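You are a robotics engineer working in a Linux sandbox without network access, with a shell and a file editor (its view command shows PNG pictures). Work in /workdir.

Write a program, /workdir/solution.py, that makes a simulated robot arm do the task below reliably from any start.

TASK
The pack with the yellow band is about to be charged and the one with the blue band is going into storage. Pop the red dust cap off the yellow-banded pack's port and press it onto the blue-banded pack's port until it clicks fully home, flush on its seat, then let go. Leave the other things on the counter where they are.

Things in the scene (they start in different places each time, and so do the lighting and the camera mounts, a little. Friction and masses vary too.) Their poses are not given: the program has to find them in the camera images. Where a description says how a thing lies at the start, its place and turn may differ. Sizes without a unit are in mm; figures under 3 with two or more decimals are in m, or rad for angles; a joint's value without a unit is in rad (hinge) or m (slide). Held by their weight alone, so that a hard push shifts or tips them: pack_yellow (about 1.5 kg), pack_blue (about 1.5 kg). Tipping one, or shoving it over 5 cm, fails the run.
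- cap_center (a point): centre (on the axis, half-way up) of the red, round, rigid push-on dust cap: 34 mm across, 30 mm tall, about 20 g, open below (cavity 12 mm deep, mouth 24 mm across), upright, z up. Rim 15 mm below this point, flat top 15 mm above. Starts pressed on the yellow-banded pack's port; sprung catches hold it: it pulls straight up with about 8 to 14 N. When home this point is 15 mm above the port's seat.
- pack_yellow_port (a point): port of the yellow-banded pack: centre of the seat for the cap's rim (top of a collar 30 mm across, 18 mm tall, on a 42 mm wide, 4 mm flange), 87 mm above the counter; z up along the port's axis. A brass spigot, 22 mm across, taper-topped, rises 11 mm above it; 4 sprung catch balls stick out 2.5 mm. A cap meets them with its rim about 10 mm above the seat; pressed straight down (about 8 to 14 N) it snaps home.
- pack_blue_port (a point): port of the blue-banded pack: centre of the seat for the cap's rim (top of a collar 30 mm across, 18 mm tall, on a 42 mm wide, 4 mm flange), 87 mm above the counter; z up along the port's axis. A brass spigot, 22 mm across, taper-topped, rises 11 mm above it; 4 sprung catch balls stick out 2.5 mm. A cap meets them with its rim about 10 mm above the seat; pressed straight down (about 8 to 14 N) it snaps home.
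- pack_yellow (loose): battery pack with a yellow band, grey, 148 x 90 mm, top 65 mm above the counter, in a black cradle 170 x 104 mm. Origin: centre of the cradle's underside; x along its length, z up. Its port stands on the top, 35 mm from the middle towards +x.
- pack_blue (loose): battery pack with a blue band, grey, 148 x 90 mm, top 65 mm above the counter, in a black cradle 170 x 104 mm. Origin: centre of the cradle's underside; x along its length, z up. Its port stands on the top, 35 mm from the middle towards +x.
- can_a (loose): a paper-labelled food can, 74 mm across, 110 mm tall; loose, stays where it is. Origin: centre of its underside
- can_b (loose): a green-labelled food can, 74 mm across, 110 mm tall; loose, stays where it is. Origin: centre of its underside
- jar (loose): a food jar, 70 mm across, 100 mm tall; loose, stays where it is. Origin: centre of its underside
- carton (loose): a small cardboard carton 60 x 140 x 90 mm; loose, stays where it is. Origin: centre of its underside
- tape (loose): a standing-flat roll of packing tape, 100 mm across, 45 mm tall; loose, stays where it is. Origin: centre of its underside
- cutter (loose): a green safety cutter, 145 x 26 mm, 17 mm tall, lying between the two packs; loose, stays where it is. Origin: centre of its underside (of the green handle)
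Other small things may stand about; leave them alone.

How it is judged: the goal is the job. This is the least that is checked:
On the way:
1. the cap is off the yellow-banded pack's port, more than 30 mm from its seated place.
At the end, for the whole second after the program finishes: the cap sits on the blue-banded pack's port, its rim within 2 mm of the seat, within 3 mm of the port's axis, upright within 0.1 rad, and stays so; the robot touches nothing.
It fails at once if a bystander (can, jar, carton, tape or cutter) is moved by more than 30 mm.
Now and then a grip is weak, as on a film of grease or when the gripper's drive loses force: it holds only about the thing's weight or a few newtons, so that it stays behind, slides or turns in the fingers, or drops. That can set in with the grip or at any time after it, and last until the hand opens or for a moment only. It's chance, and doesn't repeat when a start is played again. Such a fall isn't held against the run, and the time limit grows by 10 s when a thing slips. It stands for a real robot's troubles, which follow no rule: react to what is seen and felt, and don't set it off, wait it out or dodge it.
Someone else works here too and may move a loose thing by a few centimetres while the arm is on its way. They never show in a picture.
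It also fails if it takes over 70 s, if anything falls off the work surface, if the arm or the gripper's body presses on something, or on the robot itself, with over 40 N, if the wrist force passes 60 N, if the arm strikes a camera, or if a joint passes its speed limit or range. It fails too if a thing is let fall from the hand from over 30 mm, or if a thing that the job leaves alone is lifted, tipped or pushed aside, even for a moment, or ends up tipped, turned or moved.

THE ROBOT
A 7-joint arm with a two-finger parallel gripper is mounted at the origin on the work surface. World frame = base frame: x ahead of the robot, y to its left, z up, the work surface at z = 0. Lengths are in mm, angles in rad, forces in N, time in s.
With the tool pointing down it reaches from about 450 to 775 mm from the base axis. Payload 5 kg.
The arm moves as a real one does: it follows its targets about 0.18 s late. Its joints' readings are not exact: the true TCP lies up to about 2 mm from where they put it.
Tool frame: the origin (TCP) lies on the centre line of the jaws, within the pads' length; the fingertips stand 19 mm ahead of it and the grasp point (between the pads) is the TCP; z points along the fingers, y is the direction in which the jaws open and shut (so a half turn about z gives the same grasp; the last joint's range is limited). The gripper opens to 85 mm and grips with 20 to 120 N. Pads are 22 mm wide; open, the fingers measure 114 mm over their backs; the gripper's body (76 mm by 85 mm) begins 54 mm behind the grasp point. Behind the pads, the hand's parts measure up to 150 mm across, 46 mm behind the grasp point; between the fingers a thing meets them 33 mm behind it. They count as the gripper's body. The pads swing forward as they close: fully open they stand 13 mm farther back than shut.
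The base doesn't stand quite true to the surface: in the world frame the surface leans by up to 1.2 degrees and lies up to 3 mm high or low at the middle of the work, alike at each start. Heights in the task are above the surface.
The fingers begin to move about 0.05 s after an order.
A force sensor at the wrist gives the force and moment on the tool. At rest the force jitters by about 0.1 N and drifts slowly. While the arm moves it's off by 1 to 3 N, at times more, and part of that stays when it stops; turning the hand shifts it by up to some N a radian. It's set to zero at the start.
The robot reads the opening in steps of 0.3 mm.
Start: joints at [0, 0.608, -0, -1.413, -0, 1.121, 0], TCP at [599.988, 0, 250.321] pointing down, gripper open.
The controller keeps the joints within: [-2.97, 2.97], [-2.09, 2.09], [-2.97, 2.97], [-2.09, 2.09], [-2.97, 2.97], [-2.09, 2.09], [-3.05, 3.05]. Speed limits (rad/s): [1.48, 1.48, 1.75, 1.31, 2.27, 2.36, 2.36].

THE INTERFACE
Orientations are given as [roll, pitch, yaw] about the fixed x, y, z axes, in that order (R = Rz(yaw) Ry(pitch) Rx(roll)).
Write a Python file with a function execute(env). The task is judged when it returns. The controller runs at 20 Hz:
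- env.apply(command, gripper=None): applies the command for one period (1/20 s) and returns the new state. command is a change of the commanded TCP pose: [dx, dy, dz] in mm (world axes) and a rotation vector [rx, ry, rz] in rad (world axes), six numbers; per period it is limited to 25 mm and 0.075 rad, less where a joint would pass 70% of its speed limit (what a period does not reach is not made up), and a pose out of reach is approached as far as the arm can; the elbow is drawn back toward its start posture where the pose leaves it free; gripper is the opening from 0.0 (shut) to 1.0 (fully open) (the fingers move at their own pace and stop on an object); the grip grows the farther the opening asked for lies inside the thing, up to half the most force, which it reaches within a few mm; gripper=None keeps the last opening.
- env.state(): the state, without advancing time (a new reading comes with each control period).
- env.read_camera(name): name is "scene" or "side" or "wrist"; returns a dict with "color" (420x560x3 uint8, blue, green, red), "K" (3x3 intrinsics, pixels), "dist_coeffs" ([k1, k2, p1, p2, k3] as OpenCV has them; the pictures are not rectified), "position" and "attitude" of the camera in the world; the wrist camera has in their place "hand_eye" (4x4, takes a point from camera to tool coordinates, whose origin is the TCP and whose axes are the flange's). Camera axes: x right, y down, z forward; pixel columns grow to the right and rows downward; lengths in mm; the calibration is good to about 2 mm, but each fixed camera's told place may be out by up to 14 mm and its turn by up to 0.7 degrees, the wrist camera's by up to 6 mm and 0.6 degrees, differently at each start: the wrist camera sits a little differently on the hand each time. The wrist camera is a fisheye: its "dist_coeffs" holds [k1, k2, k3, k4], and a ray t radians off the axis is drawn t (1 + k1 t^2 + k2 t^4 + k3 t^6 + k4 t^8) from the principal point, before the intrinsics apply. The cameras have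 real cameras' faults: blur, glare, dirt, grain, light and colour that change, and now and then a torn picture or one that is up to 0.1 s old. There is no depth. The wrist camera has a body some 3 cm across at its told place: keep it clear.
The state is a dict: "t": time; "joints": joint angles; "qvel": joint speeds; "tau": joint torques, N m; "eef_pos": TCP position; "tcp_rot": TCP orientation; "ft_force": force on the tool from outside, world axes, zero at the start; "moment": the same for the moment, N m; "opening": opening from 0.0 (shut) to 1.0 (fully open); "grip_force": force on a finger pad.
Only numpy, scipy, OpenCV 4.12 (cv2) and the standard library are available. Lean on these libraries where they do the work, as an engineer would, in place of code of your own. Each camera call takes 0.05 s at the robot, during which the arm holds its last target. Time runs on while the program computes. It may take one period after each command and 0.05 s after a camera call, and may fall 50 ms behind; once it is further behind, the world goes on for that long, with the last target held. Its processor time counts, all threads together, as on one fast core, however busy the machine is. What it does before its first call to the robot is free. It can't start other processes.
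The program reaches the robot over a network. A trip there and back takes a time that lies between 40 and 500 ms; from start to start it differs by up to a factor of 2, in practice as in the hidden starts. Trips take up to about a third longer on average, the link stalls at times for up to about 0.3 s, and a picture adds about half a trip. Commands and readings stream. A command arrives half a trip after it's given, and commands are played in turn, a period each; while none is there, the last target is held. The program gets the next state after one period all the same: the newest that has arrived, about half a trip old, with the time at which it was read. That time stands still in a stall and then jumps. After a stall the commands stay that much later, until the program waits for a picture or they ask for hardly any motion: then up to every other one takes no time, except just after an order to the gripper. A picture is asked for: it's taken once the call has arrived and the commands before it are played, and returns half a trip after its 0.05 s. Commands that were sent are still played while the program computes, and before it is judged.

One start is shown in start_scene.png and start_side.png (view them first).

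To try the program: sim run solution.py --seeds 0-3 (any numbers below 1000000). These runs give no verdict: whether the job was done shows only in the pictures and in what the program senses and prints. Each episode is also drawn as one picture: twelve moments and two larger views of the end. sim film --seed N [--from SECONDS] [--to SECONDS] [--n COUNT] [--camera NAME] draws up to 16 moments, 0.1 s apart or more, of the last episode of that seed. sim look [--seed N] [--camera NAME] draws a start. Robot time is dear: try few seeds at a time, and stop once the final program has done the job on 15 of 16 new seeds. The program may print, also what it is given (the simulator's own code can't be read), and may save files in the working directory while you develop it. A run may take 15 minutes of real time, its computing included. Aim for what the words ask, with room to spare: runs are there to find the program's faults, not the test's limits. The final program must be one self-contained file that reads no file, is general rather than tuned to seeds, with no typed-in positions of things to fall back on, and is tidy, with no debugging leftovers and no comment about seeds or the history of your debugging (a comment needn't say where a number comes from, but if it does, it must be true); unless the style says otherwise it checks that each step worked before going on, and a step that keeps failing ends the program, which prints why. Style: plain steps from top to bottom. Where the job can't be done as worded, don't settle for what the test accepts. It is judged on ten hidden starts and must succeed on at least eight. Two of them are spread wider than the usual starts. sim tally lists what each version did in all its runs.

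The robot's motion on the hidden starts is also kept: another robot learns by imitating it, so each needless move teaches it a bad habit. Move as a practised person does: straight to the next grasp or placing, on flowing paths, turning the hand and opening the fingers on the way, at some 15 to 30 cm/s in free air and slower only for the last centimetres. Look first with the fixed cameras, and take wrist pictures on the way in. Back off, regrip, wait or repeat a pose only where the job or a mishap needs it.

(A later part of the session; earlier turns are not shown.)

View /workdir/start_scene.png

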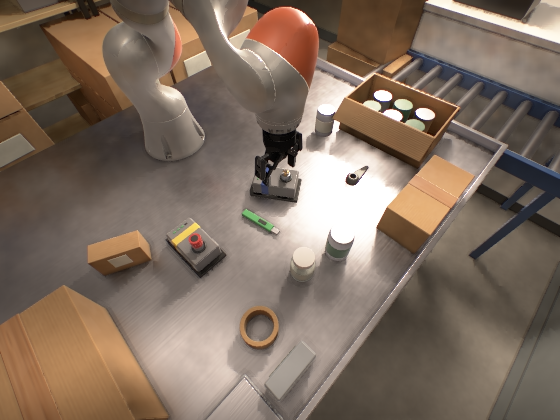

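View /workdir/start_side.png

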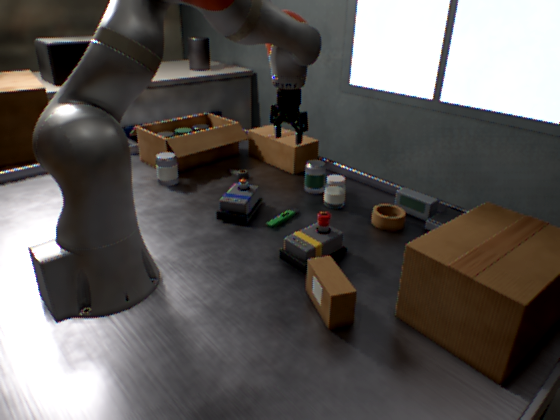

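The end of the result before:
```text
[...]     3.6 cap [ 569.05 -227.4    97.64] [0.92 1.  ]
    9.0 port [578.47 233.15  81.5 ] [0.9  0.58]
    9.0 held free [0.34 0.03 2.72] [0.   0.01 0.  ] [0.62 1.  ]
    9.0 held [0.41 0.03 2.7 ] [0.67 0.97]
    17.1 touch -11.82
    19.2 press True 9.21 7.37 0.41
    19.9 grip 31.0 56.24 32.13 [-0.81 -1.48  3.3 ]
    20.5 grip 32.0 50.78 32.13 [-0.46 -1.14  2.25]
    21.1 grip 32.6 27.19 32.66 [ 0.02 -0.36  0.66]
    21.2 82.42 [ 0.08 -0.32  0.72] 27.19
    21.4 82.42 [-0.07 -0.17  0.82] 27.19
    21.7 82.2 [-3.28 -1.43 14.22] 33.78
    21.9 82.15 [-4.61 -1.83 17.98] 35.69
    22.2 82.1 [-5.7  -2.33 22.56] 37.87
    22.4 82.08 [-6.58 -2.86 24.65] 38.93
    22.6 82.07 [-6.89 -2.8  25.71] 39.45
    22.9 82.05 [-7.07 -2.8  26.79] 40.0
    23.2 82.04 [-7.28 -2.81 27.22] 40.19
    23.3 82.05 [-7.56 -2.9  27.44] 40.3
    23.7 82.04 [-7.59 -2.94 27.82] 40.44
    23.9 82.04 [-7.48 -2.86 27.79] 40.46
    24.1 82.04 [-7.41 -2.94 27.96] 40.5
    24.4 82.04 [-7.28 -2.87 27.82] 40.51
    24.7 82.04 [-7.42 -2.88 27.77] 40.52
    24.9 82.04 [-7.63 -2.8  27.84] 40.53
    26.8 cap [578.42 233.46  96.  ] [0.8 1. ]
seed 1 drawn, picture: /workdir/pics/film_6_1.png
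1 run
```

```bash
cd /workdir; cat > tr.py <<'E'
import pickle,numpy as np,sys
np.set_printoptions(suppress=True,precision=2)
R=pickle.load(open('data/r%03d.pkl'%int(sys.argv[1]),'rb'));a,b=float(sys.argv[2]),float(sys.argv[3]);k=int(sys.argv[4]) if len(sys.argv)>4 else 1
for c,g,s in [l for l in R['log'] if a<=l[2]['t']<=b][::k]: print('%.2f'%s['t'],c[:3],s['eef_pos'],s['ft_force'],'%.1f %.0f'%(s['opening']*85,s['grip_force']))
E
python3 tr.py 0 3.6 19.5 3
```

```text
4.23 [ 0.32 -0.13 -1.17] [ 560.99 -224.02  167.  ] [ 0.19  0.48 -0.4 ] 64.0 0
4.36 [ 1.28 -0.53 -6.38] [ 561. -224.  167.] [ 0.08  0.86 -0.46] 64.0 0
4.53 [ 0.85 -0.35 -8.26] [ 561.   -223.99  166.99] [ 0.2   0.88 -0.38] 64.0 0
4.67 [ 0.21 -0.09 -6.53] [ 561.72 -224.26  164.64] [ 0.06 -0.04  0.77] 64.0 0
4.83 [ 0.   -0.   -1.21] [ 564.5  -225.46  151.33] [0.14 0.35 1.3 ] 64.0 0
4.97 [0. 0. 0.] [ 567.03 -226.52  132.93] [-0.03 -1.17  0.55] 64.0 0
5.12 [0. 0. 0.] [ 568.54 -227.15  111.66] [ 0.76 -0.19  0.04] 64.0 0
5.24 [0. 0. 0.] [ 568.82 -227.26  101.62] [ 0.23  1.06 -1.61] 64.0 0
5.42 [0. 0. 0.] [ 569.   -227.33   96.59] [ 0.09 -0.04 -0.2 ] 64.0 0
5.58 [0. 0. 0.] [ 569.05 -227.36   95.82] [-0.02  0.18  0.29] 64.0 0
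5.73 [0. 0. 0.] [ 569.06 -227.37   95.68] [-0.11  0.19  0.28] 53.3 0
5.86 [0. 0. 0.] [ 569.06 -227.37   95.65] [-0.03  0.06  0.08] 34.8 0
6.01 [-0.    0.02  1.72] [ 569.15 -227.4    95.81] [-0.82  0.79  5.1 ] 32.4 59
6.15 [-0.    0.56  4.83] [ 569.15 -227.4    95.81] [-0.89  0.75  5.23] 32.4 59
6.31 [-0.03  2.82  7.01] [ 569.15 -227.39   95.82] [-0.65  0.61  4.76] 32.4 59
6.48 [-0.07  7.68  6.13] [ 568.92 -227.28   98.04] [  1.17  -0.9  -10.01] 32.4 60
6.61 [-0.1  11.47  2.25] [ 568.95 -226.62  105.49] [-0.08 -0.06 -1.62] 32.4 61
6.77 [-0.12 13.1   0.71] [ 569.04 -222.1   122.37] [ 0.   -1.14 -0.19] 32.4 61
6.92 [-0.13 14.11  0.44] [ 569.13 -209.45  140.63] [-1.   -0.27 -0.31] 32.4 61
7.06 [-0.13 14.68  0.3 ] [ 569.09 -188.01  153.07] [ 0.27 -1.3  -0.02] 32.4 61
7.22 [-0.13 14.83  0.21] [ 569.01 -152.99  160.05] [ 0.49  0.05 -0.98] 32.4 61
7.35 [-0.13 14.54  0.14] [ 568.84 -118.52  162.69] [-1.66 -1.16  0.35] 32.4 61
7.51 [-0.12 13.83  0.09] [568.56 -74.27 164.36] [-0.06 -1.55  0.66] 32.4 61
7.67 [-0.11 12.69  0.06] [568.26 -25.69 165.44] [ 0.55 -1.89 -0.11] 32.4 61
7.83 [-0.1  11.12  0.03] [567.81  18.29 166.01] [-1.29  2.01  1.86] 32.4 61
7.95 [-0.08  9.13  0.01] [567.46  54.15 166.36] [1.62 0.67 0.98] 32.4 61
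8.09 [-0.06  6.71  0.  ] [567.04  92.98 166.63] [-0.26  0.77 -0.26] 32.4 61
8.26 [-0.03  3.86  0.  ] [566.53 134.76 166.83] [-0.41 -0.08 -0.31] 32.4 61
8.41 [-0.01  0.59  0.  ] [566.08 167.37 166.93] [1.2  0.38 0.42] 32.4 61
8.56 [0. 0. 0.] [565.67 193.94 166.97] [-0.23  1.38 -0.59] 32.4 61
8.72 [0. 0. 0.] [565.3  214.74 166.98] [ 0.27  1.09 -0.73] 32.4 61
8.86 [0. 0. 0.] [565.08 223.61 166.97] [-0.05  0.3   0.36] 32.4 61
9.68 [ 0.36  0.14 -1.06] [565.01 228.03 166.99] [ 0.34  0.17 -0.17] 32.4 61
9.88 [ 1.76  0.69 -5.63] [565.01 228.03 166.98] [0.19 0.06 0.01] 32.4 61
10.03 [ 1.68  0.66 -7.  ] [565.   228.03 166.98] [ 0.06  0.05 -0.09] 32.4 61
10.09 [ 0.52  0.2  -4.97] [565.1  228.06 166.82] [0.25 0.04 0.35] 32.4 61
10.32 [0. 0. 0.] [568.81 229.52 155.7 ] [ 0.73 -0.71  0.87] 32.4 61
10.47 [0. 0. 0.] [573.65 231.41 137.64] [ 1.05 -0.03 -0.5 ] 33.5 7
10.60 [0. 0. 0.] [576.36 232.47 123.94] [ 1.82  0.45 -1.05] 33.5 7
10.76 [0. 0. 0.] [577.59 232.95 113.5 ] [-0.08  0.41 -1.31] 33.5 7
10.91 [ 0.   0.  -0.5] [577.93 233.07 110.62] [ 0.59  0.48 -0.15] 33.5 7
11.07 [ 0.   0.  -0.5] [578.03 233.12 109.96] [ 0.37  0.46 -0.21] 33.5 7
11.20 [ 0.    0.   -0.03] [578.05 233.12 109.84] [ 0.48  0.36 -0.17] 33.5 7
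11.35 [ 0.    0.   -0.21] [578.06 233.12 109.24] [ 0.6   0.51 -0.31] 33.5 7
11.52 [ 0.    0.   -0.44] [578.06 233.12 107.81] [ 0.58 -0.15 -0.02] 33.5 7
11.68 [ 0.    0.   -0.41] [578.05 233.12 106.72] [ 0.28 -0.16 -0.35] 33.5 7
11.82 [ 0.    0.   -0.14] [578.06 233.12 106.19] [ 0.16  0.03 -0.31] 33.5 7
11.97 [ 0.    0.   -0.32] [578.06 233.12 105.22] [ 0.54 -0.41 -0.1 ] 33.5 7
12.12 [ 0.    0.   -0.36] [578.05 233.12 104.09] [ 0.54 -0.1  -0.27] 33.5 7
12.24 [ 0.    0.   -0.14] [578.06 233.12 103.42] [0.16 0.21 0.22] 33.5 7
12.40 [ 0.    0.   -0.31] [578.08 233.11 102.57] [ 0.18 -0.42  1.19] 33.5 7
12.57 [ 0.    0.   -0.35] [578.07 233.12 101.37] [0.08 0.21 1.42] 33.5 7
12.72 [ 0.    0.   -0.34] [578.08 233.11 100.36] [-0.22  0.02  1.25] 33.5 7
12.88 [ 0.    0.   -0.27] [578.09 233.1   99.5 ] [0.15 0.24 0.84] 33.5 6
13.02 [ 0.    0.   -0.35] [578.08 233.11  98.53] [ 0.1  -0.47  0.89] 33.5 6
13.15 [ 0.    0.   -0.32] [578.08 233.11  97.67] [-0.02 -0.01  1.01] 33.5 7
13.32 [0. 0. 0.] [578.08 233.11  96.79] [0.29 0.36 0.99] 33.5 7
13.48 [0. 0. 0.] [578.08 233.11  95.81] [ 0.17 -0.04  1.06] 33.5 7
13.62 [0. 0. 0.] [578.08 233.12  94.99] [ 0.14 -0.03  0.6 ] 33.5 7
13.72 [ 0.    0.   -0.16] [578.08 233.11  94.58] [0.23 0.25 0.55] 33.5 7
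13.93 [ 0.    0.   -0.08] [578.08 233.11  94.37] [0.27 0.45 0.38] 33.5 7
14.06 [ 0.  0. -0.] [578.08 233.11  94.32] [0.38 0.37 0.43] 33.5 7
14.23 [ 0.    0.   -0.09] [578.08 233.11  94.02] [0.41 0.3  0.73] 33.5 7
14.37 [ 0.    0.   -0.05] [578.08 233.11  93.83] [0.09 0.27 0.52] 33.5 7
14.53 [ 0.    0.   -0.05] [578.08 233.12  93.7 ] [-0.09  0.37  0.51] 33.5 7
14.66 [ 0.    0.   -0.04] [578.08 233.12  93.56] [0.12 0.36 0.46] 33.5 7
14.78 [ 0.    0.   -0.07] [578.08 233.11  93.39] [0.3  0.28 0.36] 33.5 7
14.93 [ 0.    0.   -0.08] [578.08 233.12  93.16] [-0.08  0.5   0.69] 33.5 7
15.10 [ 0.    0.   -0.07] [578.08 233.12  93.  ] [ 0.08 -0.09  0.72] 33.5 7
15.22 [ 0.    0.   -0.04] [578.08 233.11  92.9 ] [-0.08  0.22  0.55] 33.5 7
15.42 [ 0.    0.   -0.05] [578.08 233.11  92.67] [0.25 0.02 0.67] 33.5 7
15.53 [ 0.    0.   -0.09] [578.08 233.11  92.5 ] [0.11 0.11 0.47] 33.5 7
15.72 [ 0.    0.   -0.05] [578.08 233.11  92.3 ] [0.15 0.05 0.4 ] 33.5 7
15.85 [ 0.    0.   -0.05] [578.08 233.12  92.17] [-0.06  0.15  0.64] 33.5 7
16.00 [ 0.    0.   -0.05] [578.08 233.11  91.99] [-0.24 -0.15  0.46] 33.5 7
16.17 [ 0.   0.  -0.1] [578.08 233.12  91.76] [-0.18  0.02  0.69] 33.5 7
16.31 [ 0.    0.   -0.06] [578.08 233.12  91.6 ] [-0.28  0.07  0.62] 33.5 7
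16.48 [ 0.    0.   -0.04] [578.08 233.12  91.42] [-0.35 -0.29  0.77] 33.5 7
16.59 [ 0.    0.   -0.01] [578.08 233.12  91.28] [-0.26 -0.03  0.69] 33.5 7
16.77 [ 0.    0.   -0.12] [578.08 233.12  91.02] [-0.22 -0.14  0.76] 33.5 7
16.92 [ 0.    0.   -0.05] [578.08 233.11  90.86] [-0.29 -0.45  1.5 ] 32.7 34
17.08 [ 0.    0.   -0.05] [578.1  233.11  90.73] [-0.61 -0.43  2.55] 32.1 54
17.22 [ 0.   0.  -0.5] [578.13 233.12  90.58] [-0.63 -0.23  3.75] 32.1 54
17.37 [ 0.   0.  -0.5] [578.16 233.12  90.44] [-0.43 -0.51  4.67] 32.1 54
17.52 [ 0.    0.   -0.04] [578.2  233.14  90.29] [-0.51 -0.44  6.13] 32.1 54
17.68 [ 0.   0.  -0.5] [578.26 233.15  89.39] [-1.06 -0.63  8.82] 32.1 54
17.82 [ 0.    0.   -0.47] [578.25 233.12  88.11] [-0.24 -0.26  5.43] 32.1 54
17.94 [ 0.    0.   -0.36] [578.19 233.09  87.36] [ 0.24 -0.46  4.37] 32.1 54
18.04 [ 0.    0.   -0.18] [578.19 233.09  87.  ] [ 0.06 -0.4   4.11] 32.1 54
18.19 [ 0.    0.   -0.36] [578.16 233.07  86.04] [ 0.56 -0.89  2.17] 32.1 54
18.40 [0. 0. 0.] [578.09 233.03  84.5 ] [ 1.59 -0.72 -2.32] 32.1 54
18.57 [0. 0. 0.] [578.05 233.02  83.74] [ 0.76 -0.62 -2.92] 32.1 54
18.72 [0. 0. 0.] [578.06 233.04  82.95] [ 1.36 -0.68 -2.19] 32.1 54
18.88 [ 0.   0.  -0.1] [578.07 233.06  82.57] [ 0.87 -0.63 -0.78] 32.1 54
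19.03 [ 0.    0.   -0.01] [578.08 233.06  82.51] [ 0.38 -1.05  0.7 ] 32.1 55
19.14 [ 0.    0.   -0.01] [578.08 233.06  82.49] [ 0.24 -1.11  1.93] 32.1 55
19.27 [0.   0.   0.66] [578.11 233.06  82.36] [-1.78 -1.83  9.31] 32.1 59
19.45 [0. 0. 0.] [578.13 233.07  82.3 ] [-3.4  -2.65 14.7 ] 32.1 62
```

```bash
cd /workdir; cat >> b_find.py <<'E'


def gap_under_cap(view, cap):
    """How far the cap's rim stands above the seat of the port under it, judged by the port's flange."""
    def beyond_cap(points):
        away = view.position[:2] - cap[:2]
        return points[:, :2] @ away > 0.2 * FLANGE_RADIUS * np.linalg.norm(away)

    parts = [(FLANGE, view.grey, beyond_cap)]
    rim = cap - CAP_HALF * UP
    seat = best_shift(view, parts, UPRIGHT, rim, grid([0], [0], np.arange(-14, 4.1, 0.5)))
    _, seat, support = fit_outlines(view, parts, UPRIGHT, seat, [0.3, 0.3, 4, 0, 0, 0], (2, 1.5))
    DBG('gap', rim[2] - seat[2], support)
    return rim[2] - seat[2]


def find_loose_cap(views):
    """Rough centre of the cap: the place, on the counter, a pack or a port, that most views show red."""
    heights = (CAP_HALF, PACK_TOP + CAP_HALF, SEAT_HEIGHT + CAP_HALF)
    votes = np.zeros((len(heights), *MAP_SHAPE))
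    for level, height in enumerate(heights):
        for view, trust in views:
            spots = blobs(colour_map(view, RED, height), CAP_RADIUS / MAP_STEP).clip(0, 0.4)
            votes[level] += trust * cv2.GaussianBlur(spots, (0, 0), 12 / MAP_STEP)
    level, *cell = np.unravel_index(votes.argmax(), votes.shape)
    DBG('loose', map_point(cell, heights[level]), votes.max())
    return map_point(cell, heights[level])
E
cat > d_main.py <<'E'


# ---------------------------------------------------------------- the steps

VIEW_OFFSET = np.array([-25.0, 0.0, 65.0])
TRAVEL_HEIGHT = 160.0


def look_around(arm):
    return [(arm.fixed_view("scene"), 0.95), (arm.fixed_view("side"), 0.5), (arm.wrist_view(), 1.0)]


def view_point(cap):
    point = cap + VIEW_OFFSET
    return np.append(point[:2], max(point[2], TRAVEL_HEIGHT))


def look_at_cap(arm, guess):
    for _ in range(3):
        if np.linalg.norm(arm.target - view_point(guess)) > 35:
            arm.move(view_point(guess), turn=HAND_DOWN, opening=OPEN)
        view = arm.wrist_view()
        cap = measure_cap(view, guess)
        if cap is not None:
            return cap, view
        guess = find_loose_cap(look_around(arm))
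    raise Failure("the cap is not to be seen")


def grasp(arm, cap):
    grip = cap + (-2 if cap[2] > 90 else 8) * UP
    arm.move(grip + 42 * UP, grip, opening=OPEN)
    arm.settle(14)
    for _ in range(3):
        if arm.wait(lambda: arm.state["grip_force"] > 30, 1.2, SHUT) or not arm.holds_cap():
            break
        DBG('weak grasp')
        arm.wait(lambda: arm.opening > 37, 1.0, 44)
    return arm.holds_cap()


def carry(arm, port):
    goal = view_point(port + CAP_HALF * UP)
    height = max(goal[2], arm.target[2] + 55)
    over = np.append(arm.target[:2], height)
    return arm.move(over, over + (goal - over) * min(0.5, 60 / np.linalg.norm(goal - over)), goal,
                    stop=lambda: not arm.holds_cap())


def press(arm, home, unloaded):
    peak, clicked = 0.0, False
    floor = home + 3
    for _ in range(200):
        push, height = arm.force[2] - unloaded, arm.position[2]
        if not clicked and push > max(3.0, 0.3 * peak):
            if peak == 0: DBG('touch', height - 8.7 - home)
            peak, home, floor = max(peak, push), height - 4.0, height - 7.0
        elif peak > 5:
            clicked = True
        if push > (6 if clicked else 24) or height < floor or not arm.holds_cap():
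            break
        lead = np.clip(height - home - 0.3, 0.7, 3.0) if clicked else 3.0
        arm.step(np.append(arm.target[:2], np.clip(height - lead, arm.target[2] - 0.4, arm.target[2])))
    DBG('press', clicked, peak, push, height - home)
    arm.step(np.append(arm.target[:2], height + 0.3))
    return clicked and push > 6


def release(arm):
    arm.wait(lambda: arm.opening > 34.5, 1.0, OPEN)
    arm.move(arm.target + 60 * UP)


def execute(env):
    arm = Arm(env)
    views = look_around(arm)
    cap = find_pack(views, YELLOW, RED, 108)[0] + 15 * UP
    port = find_pack(views, BLUE, BRASS, 93)[0]
    DBG('rough', cap, port)
    for attempt in range(5):
        cap, view = look_at_cap(arm, cap)
        on_port = np.linalg.norm((cap - port)[:2]) < 5
        if on_port and gap_under_cap(view, cap) < 4:
            print('DONE')
            return
        unloaded = arm.force[2]
        if not grasp(arm, cap):
            release(arm); continue
        if on_port:
            press(arm, arm.target[2] - 9.5, unloaded)
        else:
            if not carry(arm, port):
                DBG('LOST')
                arm.move(np.append(arm.target[:2], max(arm.target[2], TRAVEL_HEIGHT)), opening=OPEN)
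                cap = find_loose_cap(look_around(arm))
                continue
            view = arm.wrist_view()
            unloaded = arm.force[2]
            port = measure_port(view, port)
            centre, turn = measure_held_cap(view, arm.position, arm.position + 2 * UP)
            home = port + 15 * UP + arm.position - centre
            arm.move(home + 36 * UP, home + 14 * UP, end_speed=8)
            press(arm, home[2], unloaded)
        release(arm)
        cap = port + 15 * UP
E
cat >> z_rec.py <<'E'
_execute2 = execute
def execute(env):
    try: _execute2(env)
    finally:
        L=_R['log']; w=[(round(s['t'],1),round(s['grip_force'])) for i,(c,g,s) in enumerate(L) if 30<s['opening']*85<34.5 and s['grip_force']<25]
        print('weak', w[:3], w[-3:], len(w))
E
cat > mk.sh <<'E'
cat a_vision.py b_find.py c_arm.py d_main.py z_rec.py > dev.py
E
sh mk.sh; sim run dev.py --seeds 2-7
```

```text
seed 2: ran (15.52 s, 0.54 s of it while the program computed)
  peaks (forces smoothed over 0.04 s; joint_speed as a share of its limit): {'wrist_N': 16.02, 'joint_speed': 0.34}; upsets: ['pack_blue was moved 19 mm at 6.2 s']
  printed:
    data/r004.pkl
    0.6 mount [  82.44  -24.39 -123.57] [0.84 0.76]
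    0.6 rough [606. 104. 102.] [ 522. -264.   87.]
    2.6 cap [592.54 105.23  95.78] [0.87 1.  ]
    7.0 port [ 528.83 -282.84   85.03] [0.97 0.63]
    7.0 held free [0.01 0.19 2.43] [0.   0.01 0.  ] [0.55 0.92]
    7.0 held [0.13 0.2  2.5 ] [0.52 0.93]
    9.9 touch -0.98
    12.3 press True 8.42 7.15 -1.33
    13.7 cap [ 528.78 -283.12   98.5 ] [0.92 1.  ]
    13.7 gap -0.09 [0.85]
    DONE
    weak [] [] 0
seed 3: ran (16.77 s, 0.68 s of it while the program computed)
  peaks (forces smoothed over 0.04 s; joint_speed as a share of its limit): {'wrist_N': 16.97, 'joint_speed': 0.29}; upsets: ['pack_blue was moved 25 mm at 2.3 s']
  printed:
    data/r003.pkl
    0.7 mount [  77.27  -23.77 -121.03] [0.72 0.76]
    0.7 rough [ 614. -188.  102.] [630.  48.  87.]
    3.3 cap [ 609.26 -198.29   97.44] [0.85 1.  ]
    7.5 port [608.89  68.4   81.72] [0.82 0.65]
    7.5 held free [ 0.36 -0.01  2.85] [0. 0. 0.] [0.35 1.  ]
    7.5 held [0.45 0.02 2.93] [0.37 1.  ]
    10.4 touch 1.04
    13.2 press True 9.0 6.9 -1.22
    14.8 cap [608.61  68.69  96.52] [0.88 1.  ]
    14.8 gap 0.08 [0.7]
    DONE
    weak [] [] 0
seed 4: ran (15.72 s, 0.52 s of it while the program computed)
  peaks (forces smoothed over 0.04 s; joint_speed as a share of its limit): {'wrist_N': 21.82, 'joint_speed': 0.35}
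  printed:
    data/r001.pkl
    0.8 mount [  76.28  -23.73 -126.99] [0.72 0.68]
    0.8 rough [602. 116. 102.] [526. -96.  87.]
    2.9 cap [598.65 127.66  94.62] [0.9 1. ]
    6.9 port [ 515.56 -100.65   82.33] [0.98 0.62]
    6.9 held free [-0.35 -0.22  1.71] [ 0. -0.  0.] [0.52 0.78]
    6.9 held [-0.41 -0.24  1.64] [0.55 0.75]
    9.8 touch -0.95
    12.2 press True 8.81 7.27 -1.07
    13.8 cap [ 515.82 -100.22   96.57] [0.78 1.  ]
    13.8 gap -1.38 [0.78]
    DONE
    weak [] [] 0
seed 5: ran (16.42 s, 0.62 s of it while the program computed)
  peaks (forces smoothed over 0.04 s; joint_speed as a share of its limit): {'wrist_N': 13.76, 'joint_speed': 0.35}
  printed:
    data/r002.pkl
    0.8 mount [  73.82  -24.93 -125.78] [0.8  0.67]
    0.8 rough [ 474. -256.  102.] [614. 196.  87.]
    3.5 cap [ 466.98 -246.12   98.65] [0.85 1.  ]
    8.3 port [602.25 201.41  78.97] [0.88 0.65]
    8.3 held free [-0.48 -0.11  1.74] [ 0.   -0.01  0.  ] [0.5  0.83]
    8.3 held [-0.55 -0.11  1.69] [0.52 0.8 ]
    10.9 touch 1.42
    13.2 press True 8.09 7.72 -1.38
    14.6 cap [602.47 201.52  95.34] [0.95 1.  ]
    14.6 gap -0.38 [1.]
    DONE
    weak [] [] 0
seed 6: ran (18.02 s, 0.43 s of it while the program computed)
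  peaks (forces smoothed over 0.04 s; joint_speed as a share of its limit): {'wrist_N': 17.03, 'joint_speed': 0.45}
  printed:
    data/r006.pkl
    0.8 mount [  77.24  -25.56 -117.9 ] [0.81 0.6 ]
    0.8 rough [666. 244. 102.] [ 566. -108.   87.]
    3.5 cap [654.75 248.69  94.24] [0.87 1.  ]
    8.2 port [ 559.85 -111.14   83.  ] [0.72 0.67]
    8.2 held free [0.25 0.2  2.4 ] [0.   0.02 0.  ] [0.55 0.87]
    8.2 held [0.36 0.18 2.34] [0.53 0.87]
    11.3 touch -0.65
    14.3 press True 9.24 6.38 -1.32
    16.1 cap [ 559.65 -110.83   96.97] [0.83 1.  ]
    16.1 gap 0.46 [0.85]
    DONE
    weak [(5.4, 6)] [(5.4, 6)] 1
seed 7: ran (14.88 s, 0.28 s of it while the program computed)
  peaks (forces smoothed over 0.04 s; joint_speed as a share of its limit): {'wrist_N': 13.75, 'joint_speed': 0.33}
  printed:
    data/r005.pkl
    0.7 mount [  77.22  -22.02 -120.99] [0.72 0.88]
    0.7 rough [ 594. -100.  102.] [598. 248.  87.]
    2.6 cap [ 582.79 -103.91   96.23] [0.92 1.  ]
    6.9 port [593.98 243.11  78.98] [1.  0.6]
    6.9 held free [-0.01  0.05  2.07] [0.   0.01 0.  ] [0.5 1. ]
    6.9 held [0.25 0.13 2.22] [0.55 1.  ]
    9.3 touch 1.12
    11.6 press True 9.1 8.56 -0.86
    13.2 cap [593.97 243.33  94.97] [0.85 1.  ]
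    13.2 gap 1.7 [0.78]
    DONE
    weak [] [] 0
seed 2 drawn, picture: /workdir/pics/film_12_2.png
seed 3 drawn, picture: /workdir/pics/film_12_3.png
seed 4 drawn, picture: /workdir/pics/film_12_4.png
seed 5 drawn, picture: /workdir/pics/film_12_5.png
seed 6 drawn, picture: /workdir/pics/film_12_6.png
seed 7 drawn, picture: /workdir/pics/film_12_7.png
6 run
```

```bash
cd /workdir; python3 tr.py 4 6.1 6.3; python3 tr.py 3 2.2 2.4; python3 tr.py 6 5.1 5.7; sed -i 's/height - 4.0, height - 7.0/height - 4.4, height - 7.5/; s/home + 14 \* UP/home + 13 * UP/' d_main.py; sh mk.sh; sim run dev.py --seeds 8-17 | grep -v -e mount -e rough -e 'held free' -e drawn
```

View /workdir/pics/film_12_6.png

```text
6.14 [-2.12 -8.18  0.  ] [ 532.01 -132.28  166.99] [-0.5  -0.29 -0.53] 32.4 61
6.20 [-1.88 -7.28  0.  ] [ 527.99 -147.56  166.98] [ 0.74  0.37 -0.88] 32.4 61
6.24 [-1.64 -6.32  0.  ] [ 525.23 -158.14  166.98] [-0.66 -1.22 -0.46] 32.4 61
6.29 [-1.37 -5.31  0.  ] [ 522.01 -170.42  166.98] [ 0.65 -0.94 -0.43] 32.4 61
2.21 [ -0.73 -12.57  -5.57] [598.97 -21.45 240.79] [ 0.02  0.91 -0.11] 64.0 0
2.26 [ -0.71 -12.15  -5.38] [598.53 -29.76 237.08] [ 1.41  0.89 -0.6 ] 64.0 0
2.33 [ -0.67 -11.51  -5.1 ] [597.84 -42.89 231.32] [ 0.54  1.39 -0.24] 64.0 0
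2.38 [ -0.62 -10.66  -4.73] [597.44 -50.52 227.92] [-0.26  1.06  0.74] 64.0 0
5.12 [0. 0. 0.] [654.63 248.66  93.39] [ 0.   -0.09 -0.24] 64.0 0
5.16 [0. 0. 0.] [654.67 248.67  92.99] [-0.15 -0.04 -0.27] 64.0 0
5.21 [0. 0. 0.] [654.7  248.68  92.69] [-0.33 -0.07 -0.15] 63.5 0
5.27 [0. 0. 0.] [654.73 248.69  92.49] [-0.54 -0.34 -0.18] 55.7 0
5.32 [0. 0. 0.] [654.74 248.69  92.38] [-0.31 -0.1   0.04] 48.5 0
5.37 [0. 0. 0.] [654.74 248.69  92.32] [-0.48 -0.07  0.23] 41.0 0
5.42 [0. 0. 0.] [654.74 248.69  92.29] [-0.91  0.32  2.7 ] 33.5 6
5.47 [0. 0. 0.] [654.85 248.72  92.46] [-0.88 -0.23  3.86] 32.4 59
5.52 [-0.   -0.    0.66] [654.84 248.73  92.45] [-1.1  -0.34  4.95] 32.4 59
5.57 [-0.   -0.01  1.94] [654.85 248.72  92.45] [-1.31 -0.41  4.92] 32.4 59
5.62 [-0.01 -0.03  3.16] [654.85 248.73  92.46] [-1.12 -0.25  5.12] 32.4 59
5.69 [-0.03 -0.1   4.31] [654.85 248.73  92.45] [-1.39 -0.42  5.32] 32.4 59
seed 8: ran (14.75 s, 0.6 s of it while the program computed)
  peaks (forces smoothed over 0.04 s; joint_speed as a share of its limit): {'wrist_N': 14.73, 'joint_speed': 0.32}; upsets: ['pack_blue was moved 16 mm at 6.3 s']
  printed:
    data/r008.pkl
    3.0 cap [675.63 147.93  95.21] [0.93 1.  ]
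    7.1 port [ 621.35 -131.09   82.31] [0.8  0.77]
    7.1 held [0.15 0.07 2.66] [0.53 0.98]
    9.4 touch 1.15
    11.6 press True 10.12 7.24 -0.53
    13.0 cap [ 621.09 -131.23   97.41] [0.88 1.  ]
    13.0 gap 0.3 [0.89]
    DONE
    weak [(11.9, 1)] [(11.9, 1)] 1
seed 9: ran (16.41 s, 0.57 s of it while the program computed)
  peaks (forces smoothed over 0.04 s; joint_speed as a share of its limit): {'wrist_N': 12.61, 'joint_speed': 0.29}; upsets: ['pack_blue was moved 22 mm at 7.2 s']
  printed:
    data/r009.pkl
    3.5 cap [ 659.62 -222.3    97.32] [0.9 1. ]
    8.0 port [652.48 124.26  80.56] [0.85 0.7 ]
    8.0 held [-0.62  0.18  1.81] [0.52 0.9 ]
    10.7 touch 0.35
    12.9 press True 8.52 6.62 -0.44
    14.5 cap [652.99 124.32  95.57] [0.97 1.  ]
    14.5 gap -2.01 [0.93]
    DONE
    weak [] [] 0
seed 10: ran (18.82 s, 0.6 s of it while the program computed)
  peaks (forces smoothed over 0.04 s; joint_speed as a share of its limit): {'wrist_N': 15.15, 'joint_speed': 0.34}
  printed:
    data/r007.pkl
    3.4 cap [532.42 127.45  96.83] [0.97 1.  ]
    8.5 port [ 590.96 -240.9    85.13] [0.97 0.65]
    8.5 held [-0.35 -0.07  1.94] [0.53 0.92]
    12.1 touch -1.77
    15.0 press True 8.68 6.87 -1.0
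    16.7 cap [ 591.17 -240.64   98.07] [0.92 1.  ]
    16.7 gap -2.17 [0.74]
    DONE
    weak [] [] 0
seed 11: ran (15.62 s, 0.61 s of it while the program computed)
  peaks (forces smoothed over 0.04 s; joint_speed as a share of its limit): {'wrist_N': 21.14, 'joint_speed': 0.45}
  printed:
    data/r010.pkl
    2.9 cap [628.41 209.62  94.64] [0.88 1.  ]
    8.0 port [ 420.8  -234.95   84.64] [0.82 0.58]
    8.0 held [-0.18  0.09  2.37] [0.5  0.78]
    10.5 touch 0.01
    12.3 press True 9.44 9.86 -0.07
    13.8 cap [ 420.71 -234.93   98.85] [0.8 1. ]
    13.8 gap -1.03 [0.81]
    DONE
    weak [] [] 0
seed 12: ran (17.02 s, 0.45 s of it while the program computed)
  peaks (forces smoothed over 0.04 s; joint_speed as a share of its limit): {'wrist_N': 14.84, 'joint_speed': 0.32}
  printed:
    data/r011.pkl
    3.3 cap [ 627.3  -115.5    96.84] [0.93 1.  ]
    8.2 port [570.12 268.86  78.03] [0.9  0.52]
    8.2 held [ 0.32 -0.1   2.45] [0.5  0.88]
    10.5 touch 3.66
    13.3 press True 8.58 6.47 -0.95
    15.0 cap [570.02 269.35  96.12] [0.8 1. ]
    15.0 gap 0.44 [1.]
    DONE
    weak [] [] 0
seed 13: ran (17.9 s, 0.61 s of it while the program computed)
  peaks (forces smoothed over 0.04 s; joint_speed as a share of its limit): {'wrist_N': 12.74, 'joint_speed': 0.53}; upsets: ['pack_blue was moved 32 mm at 7.4 s']
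  printed:
    data/r012.pkl
    3.5 cap [ 443.02 -113.96   98.27] [0.92 1.  ]
    8.4 port [647.68 189.28  80.41] [0.87 0.72]
    8.4 held [-0.53  0.14  1.57] [0.43 0.95]
    11.5 touch -0.43
    14.3 press True 7.4 7.13 -1.19
    15.9 cap [648.25 189.17  95.  ] [0.82 1.  ]
    15.9 gap -1.45 [1.]
    DONE
    weak [(5.6, 6)] [(5.6, 6)] 1
seed 14: ran (23.37 s, 0.68 s of it while the program computed)
  peaks (forces smoothed over 0.04 s; joint_speed as a share of its limit): {'wrist_N': 17.15, 'joint_speed': 0.48}
  printed:
    data/r013.pkl
    3.2 cap [501.98 -81.54  97.4 ] [0.93 1.  ]
    6.4 LOST
    7.5 loose [502. -76. 102.] 0.74
    9.6 cap [501.84 -82.01  97.18] [0.97 1.  ]
    14.1 port [554.41 215.69  80.38] [1.   0.68]
    14.1 held [-0.48 -0.13  1.74] [0.58 0.78]
    17.2 touch 0.17
    19.6 press True 9.61 8.38 -0.45
    21.4 cap [554.55 215.99  94.93] [0.85 1.  ]
    21.4 gap -1.19 [0.96]
    DONE
    weak [(5.6, 10), (5.7, 2), (5.8, 1)] [(6.0, 0), (6.1, 1), (6.1, 1)] 10
seed 15: ran (16.29 s, 0.66 s of it while the program computed)
  peaks (forces smoothed over 0.04 s; joint_speed as a share of its limit): {'wrist_N': 20.22, 'joint_speed': 0.37}
  printed:
    data/r014.pkl
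    3.1 cap [490.33 231.31  97.62] [0.9 1. ]
    7.8 port [ 466.63 -164.35   83.44] [0.9  0.63]
    7.8 held [0.51 0.11 1.32] [0.62 0.87]
    10.7 touch 0.96
    13.1 press True 7.37 6.22 -1.06
    14.5 cap [ 466.29 -164.16   99.21] [0.82 1.  ]
    14.5 gap -1.26 [0.96]
    DONE
    weak [] [] 0
seed 16: ran (14.77 s, 0.49 s of it while the program computed)
  peaks (forces smoothed over 0.04 s; joint_speed as a share of its limit): {'wrist_N': 12.01, 'joint_speed': 0.3}; upsets: ['pack_blue was moved 20 mm at 6.1 s']
  printed:
    data/r015.pkl
    2.9 cap [ 613.76 -219.28   97.26] [0.9 1. ]
    7.4 port [704.84 159.4   79.17] [1.   0.65]
    7.4 held [0.57 0.11 2.46] [0.7 1. ]
    9.7 touch 1.73
    11.6 press True 9.25 6.82 0.24
    13.0 cap [704.6  159.29  95.05] [0.9 1. ]
    13.0 gap 0.53 [1.]
    DONE
    weak [(11.9, 1)] [(11.9, 1)] 1
seed 17: ran (14.28 s, 0.57 s of it while the program computed)
  peaks (forces smoothed over 0.04 s; joint_speed as a share of its limit): {'wrist_N': 17.71, 'joint_speed': 0.54}
  printed:
    data/r016.pkl
    2.8 cap [490.36  86.2   97.1 ] [0.82 1.  ]
    6.7 port [ 507.78 -165.26   82.55] [1.   0.57]
    6.7 held [-0.42 -0.02  2.1 ] [0.57 0.98]
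    9.1 touch 1.19
    11.1 press True 9.23 6.8 -0.23
    12.4 cap [ 507.96 -165.41   98.18] [0.93 1.  ]
    12.4 gap 0.9 [0.81]
    DONE
    weak [(4.6, 6)] [(4.6, 6)] 1
10 run
```

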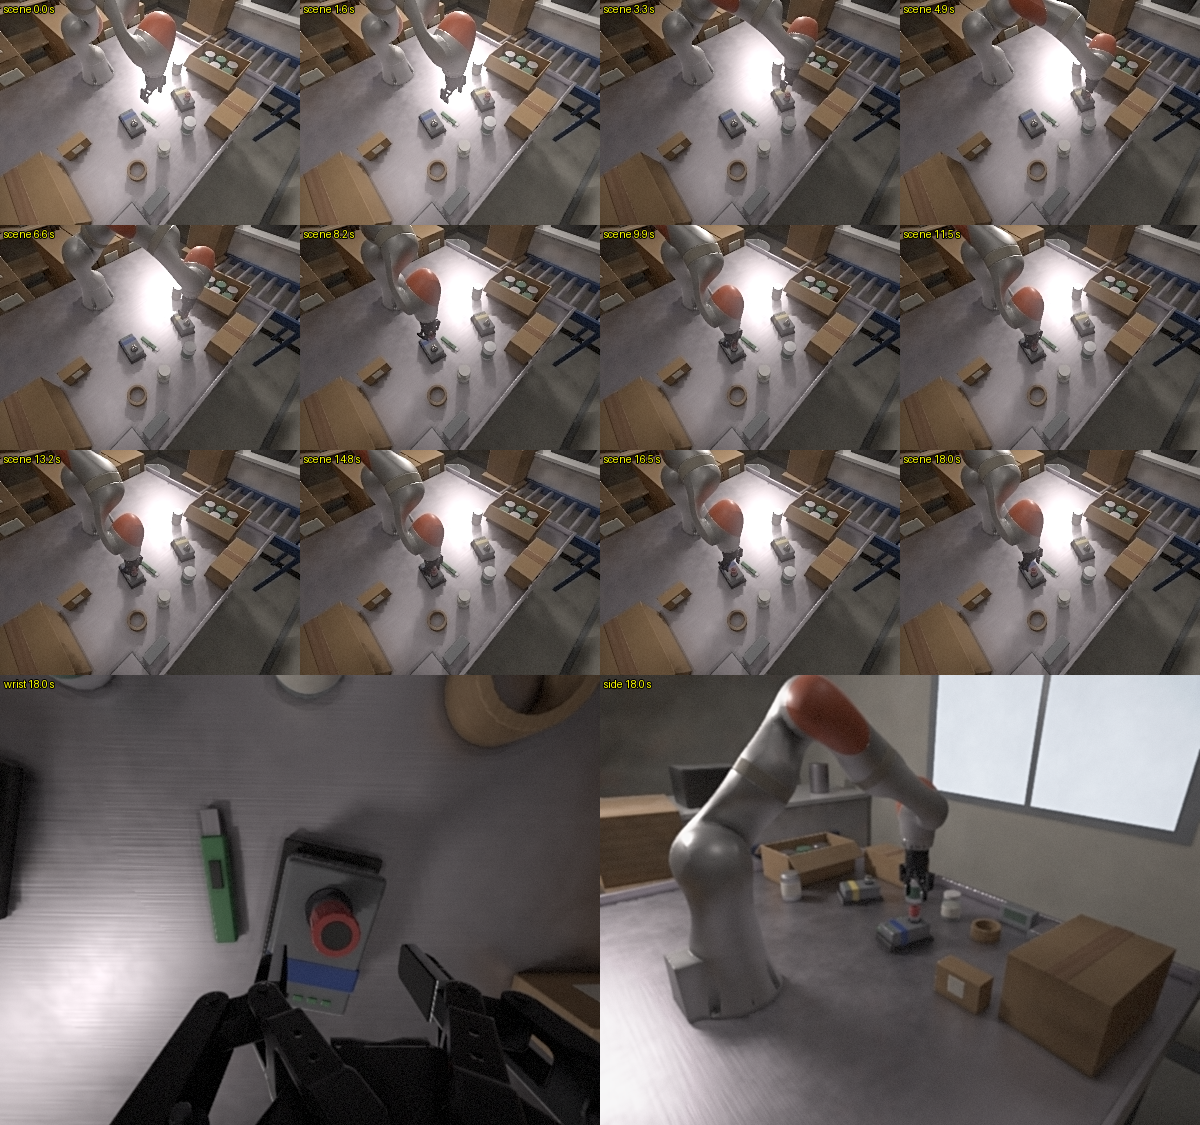

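```bash
cd /workdir; for a in "8 6.25 6.35" "9 7.15 7.25" "12 7.35 7.45" "15 6.05 6.15"; do python3 tr.py $a | head -1; done
cat > z_drop.py <<'E'

_apply = _Env.apply
_S = dict(n=0, done=0)
def _apply2(s, c, g=None):
    st = s.e.state()
    if st['grip_force'] > 30 and st['eef_pos'][2] > 150 and not _S['done']:
        _S['n'] += 1
        if _S['n'] > DROP_AFTER: _S['done'] = 1; g = 36 / 85
    elif 0 < _S['done'] < 8:
        _S['done'] += 1
        if _S['done'] == 8: g = 22 / 85
    return _apply(s, c, g)
_Env.apply = _apply2
DROP_AFTER = 3
E
cat dev.py z_drop.py > devdrop.py; sim run devdrop.py --seeds 18-20 | grep -v -e mount -e rough -e 'held free'
```

```text
6.25 [-2.57 -9.09  0.  ] [629.01 -19.89 167.  ] [-0.75  0.27  0.32] 32.4 61
7.17 [-0.06  8.66  0.  ] [658.78  -2.9  167.  ] [ 0.24 -0.61 -1.11] 32.4 61
7.38 [5.84 9.01 0.  ] [538.39  31.29 167.09] [ 0.3  -1.78  1.04] 32.4 61
6.12 [ 1.97 13.5   0.  ] [636.89 -66.12 166.94] [-1.05 -0.19 -0.79] 32.4 61
seed 18: stopped at 8.78 s: the program stopped with an error, or used up its computing time (8.78 s, 0.25 s of it while the program computed)
  peaks (forces smoothed over 0.04 s; joint_speed as a share of its limit): {'wrist_N': 7.55, 'joint_speed': 0.33}; upsets: ['pack_blue was moved 35 mm at 7.2 s']
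  printed:
    Traceback (most recent call last):
      File "/workdir/devdrop.py", line 519, in execute
        try: _execute2(env)
             ~~~~~~~~~^^^^^
      File "/workdir/devdrop.py", line 515, in execute
        try: _execute(_Env(env))
             ~~~~~~~~^^^^^^^^^^^
      File "/workdir/devdrop.py", line 486, in execute
        centre, turn = measure_held_cap(view, arm.position, arm.position + 2 * UP)
        ^^^^^^^^^^^^
    TypeError: cannot unpack non-iterable NoneType object
    data/r017.pkl
    3.4 cap [ 595.81 -138.92   97.1 ] [0.83 1.  ]
    8.1 port [527.38 161.82  81.45] [0.92 0.58]
    8.1 held [ 8.33 -0.32  5.15] [0.03 0.17]
    weak [] [] 0
seed 19: stopped at 19.03 s: the program stopped with an error, or used up its computing time (19.03 s, 0.93 s of it while the program computed)
  peaks (forces smoothed over 0.04 s; joint_speed as a share of its limit): {'wrist_N': 8.5, 'joint_speed': 0.36}
  printed:
    Traceback (most recent call last):
      File "/workdir/devdrop.py", line 519, in execute
        try: _execute2(env)
             ~~~~~~~~~^^^^^
      File "/workdir/devdrop.py", line 515, in execute
        try: _execute(_Env(env))
             ~~~~~~~~^^^^^^^^^^^
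      File "/workdir/devdrop.py", line 467, in execute
        cap, view = look_at_cap(arm, cap)
                    ~~~~~~~~~~~^^^^^^^^^^
      File "/workdir/devdrop.py", line 413, in look_at_cap
        raise Failure("the cap is not to be seen")
    program.Failure: the cap is not to be seen
    data/r019.pkl
    3.7 cap [ 552.53 -164.43   98.27] [0.92 1.  ]
    8.3 LOST
    9.6 loose [534. 132.  15.] 0.75
    11.7 cap [539.76 128.72   7.19] [0.88 0.03]
    13.4 loose [534. 132.  15.] 0.73
    14.1 cap [539.79 128.81   7.21] [0.87 0.02]
    16.0 loose [534. 132.  15.] 0.73
    16.7 cap [539.8  128.82   7.38] [0.87 0.03]
    18.4 loose [534. 132.  15.] 0.73
    weak [] [] 0
seed 20: ran (24.02 s, 0.53 s of it while the program computed)
  peaks (forces smoothed over 0.04 s; joint_speed as a share of its limit): {'wrist_N': 14.79, 'joint_speed': 0.34}; upsets: ['pack_blue was moved 26 mm at 2.0 s']
  printed:
    data/r018.pkl
    3.4 cap [ 471.31 -247.15   98.76] [0.9 1. ]
    7.3 LOST
    8.3 loose [ 630. -276.   15.] 0.45
    11.1 cap [ 625.34 -270.04    8.04] [0.72 1.  ]
    16.2 port [572.49 118.89  80.75] [0.72 0.63]
    16.2 held [ 1.45  0.01 -5.02] [0.45 0.93]
    18.4 touch 1.91
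    20.8 press True 9.12 6.86 -0.84
    22.2 cap [571.97 119.27  95.96] [0.95 1.  ]
    22.2 gap 0.65 [0.7]
    DONE
    weak [(21.1, 4)] [(21.1, 4)] 1
seed 18 drawn, picture: /workdir/pics/film_25_18.png
seed 19 drawn, picture: /workdir/pics/film_25_19.png
seed 20 drawn, picture: /workdir/pics/film_25_20.png
3 run
```

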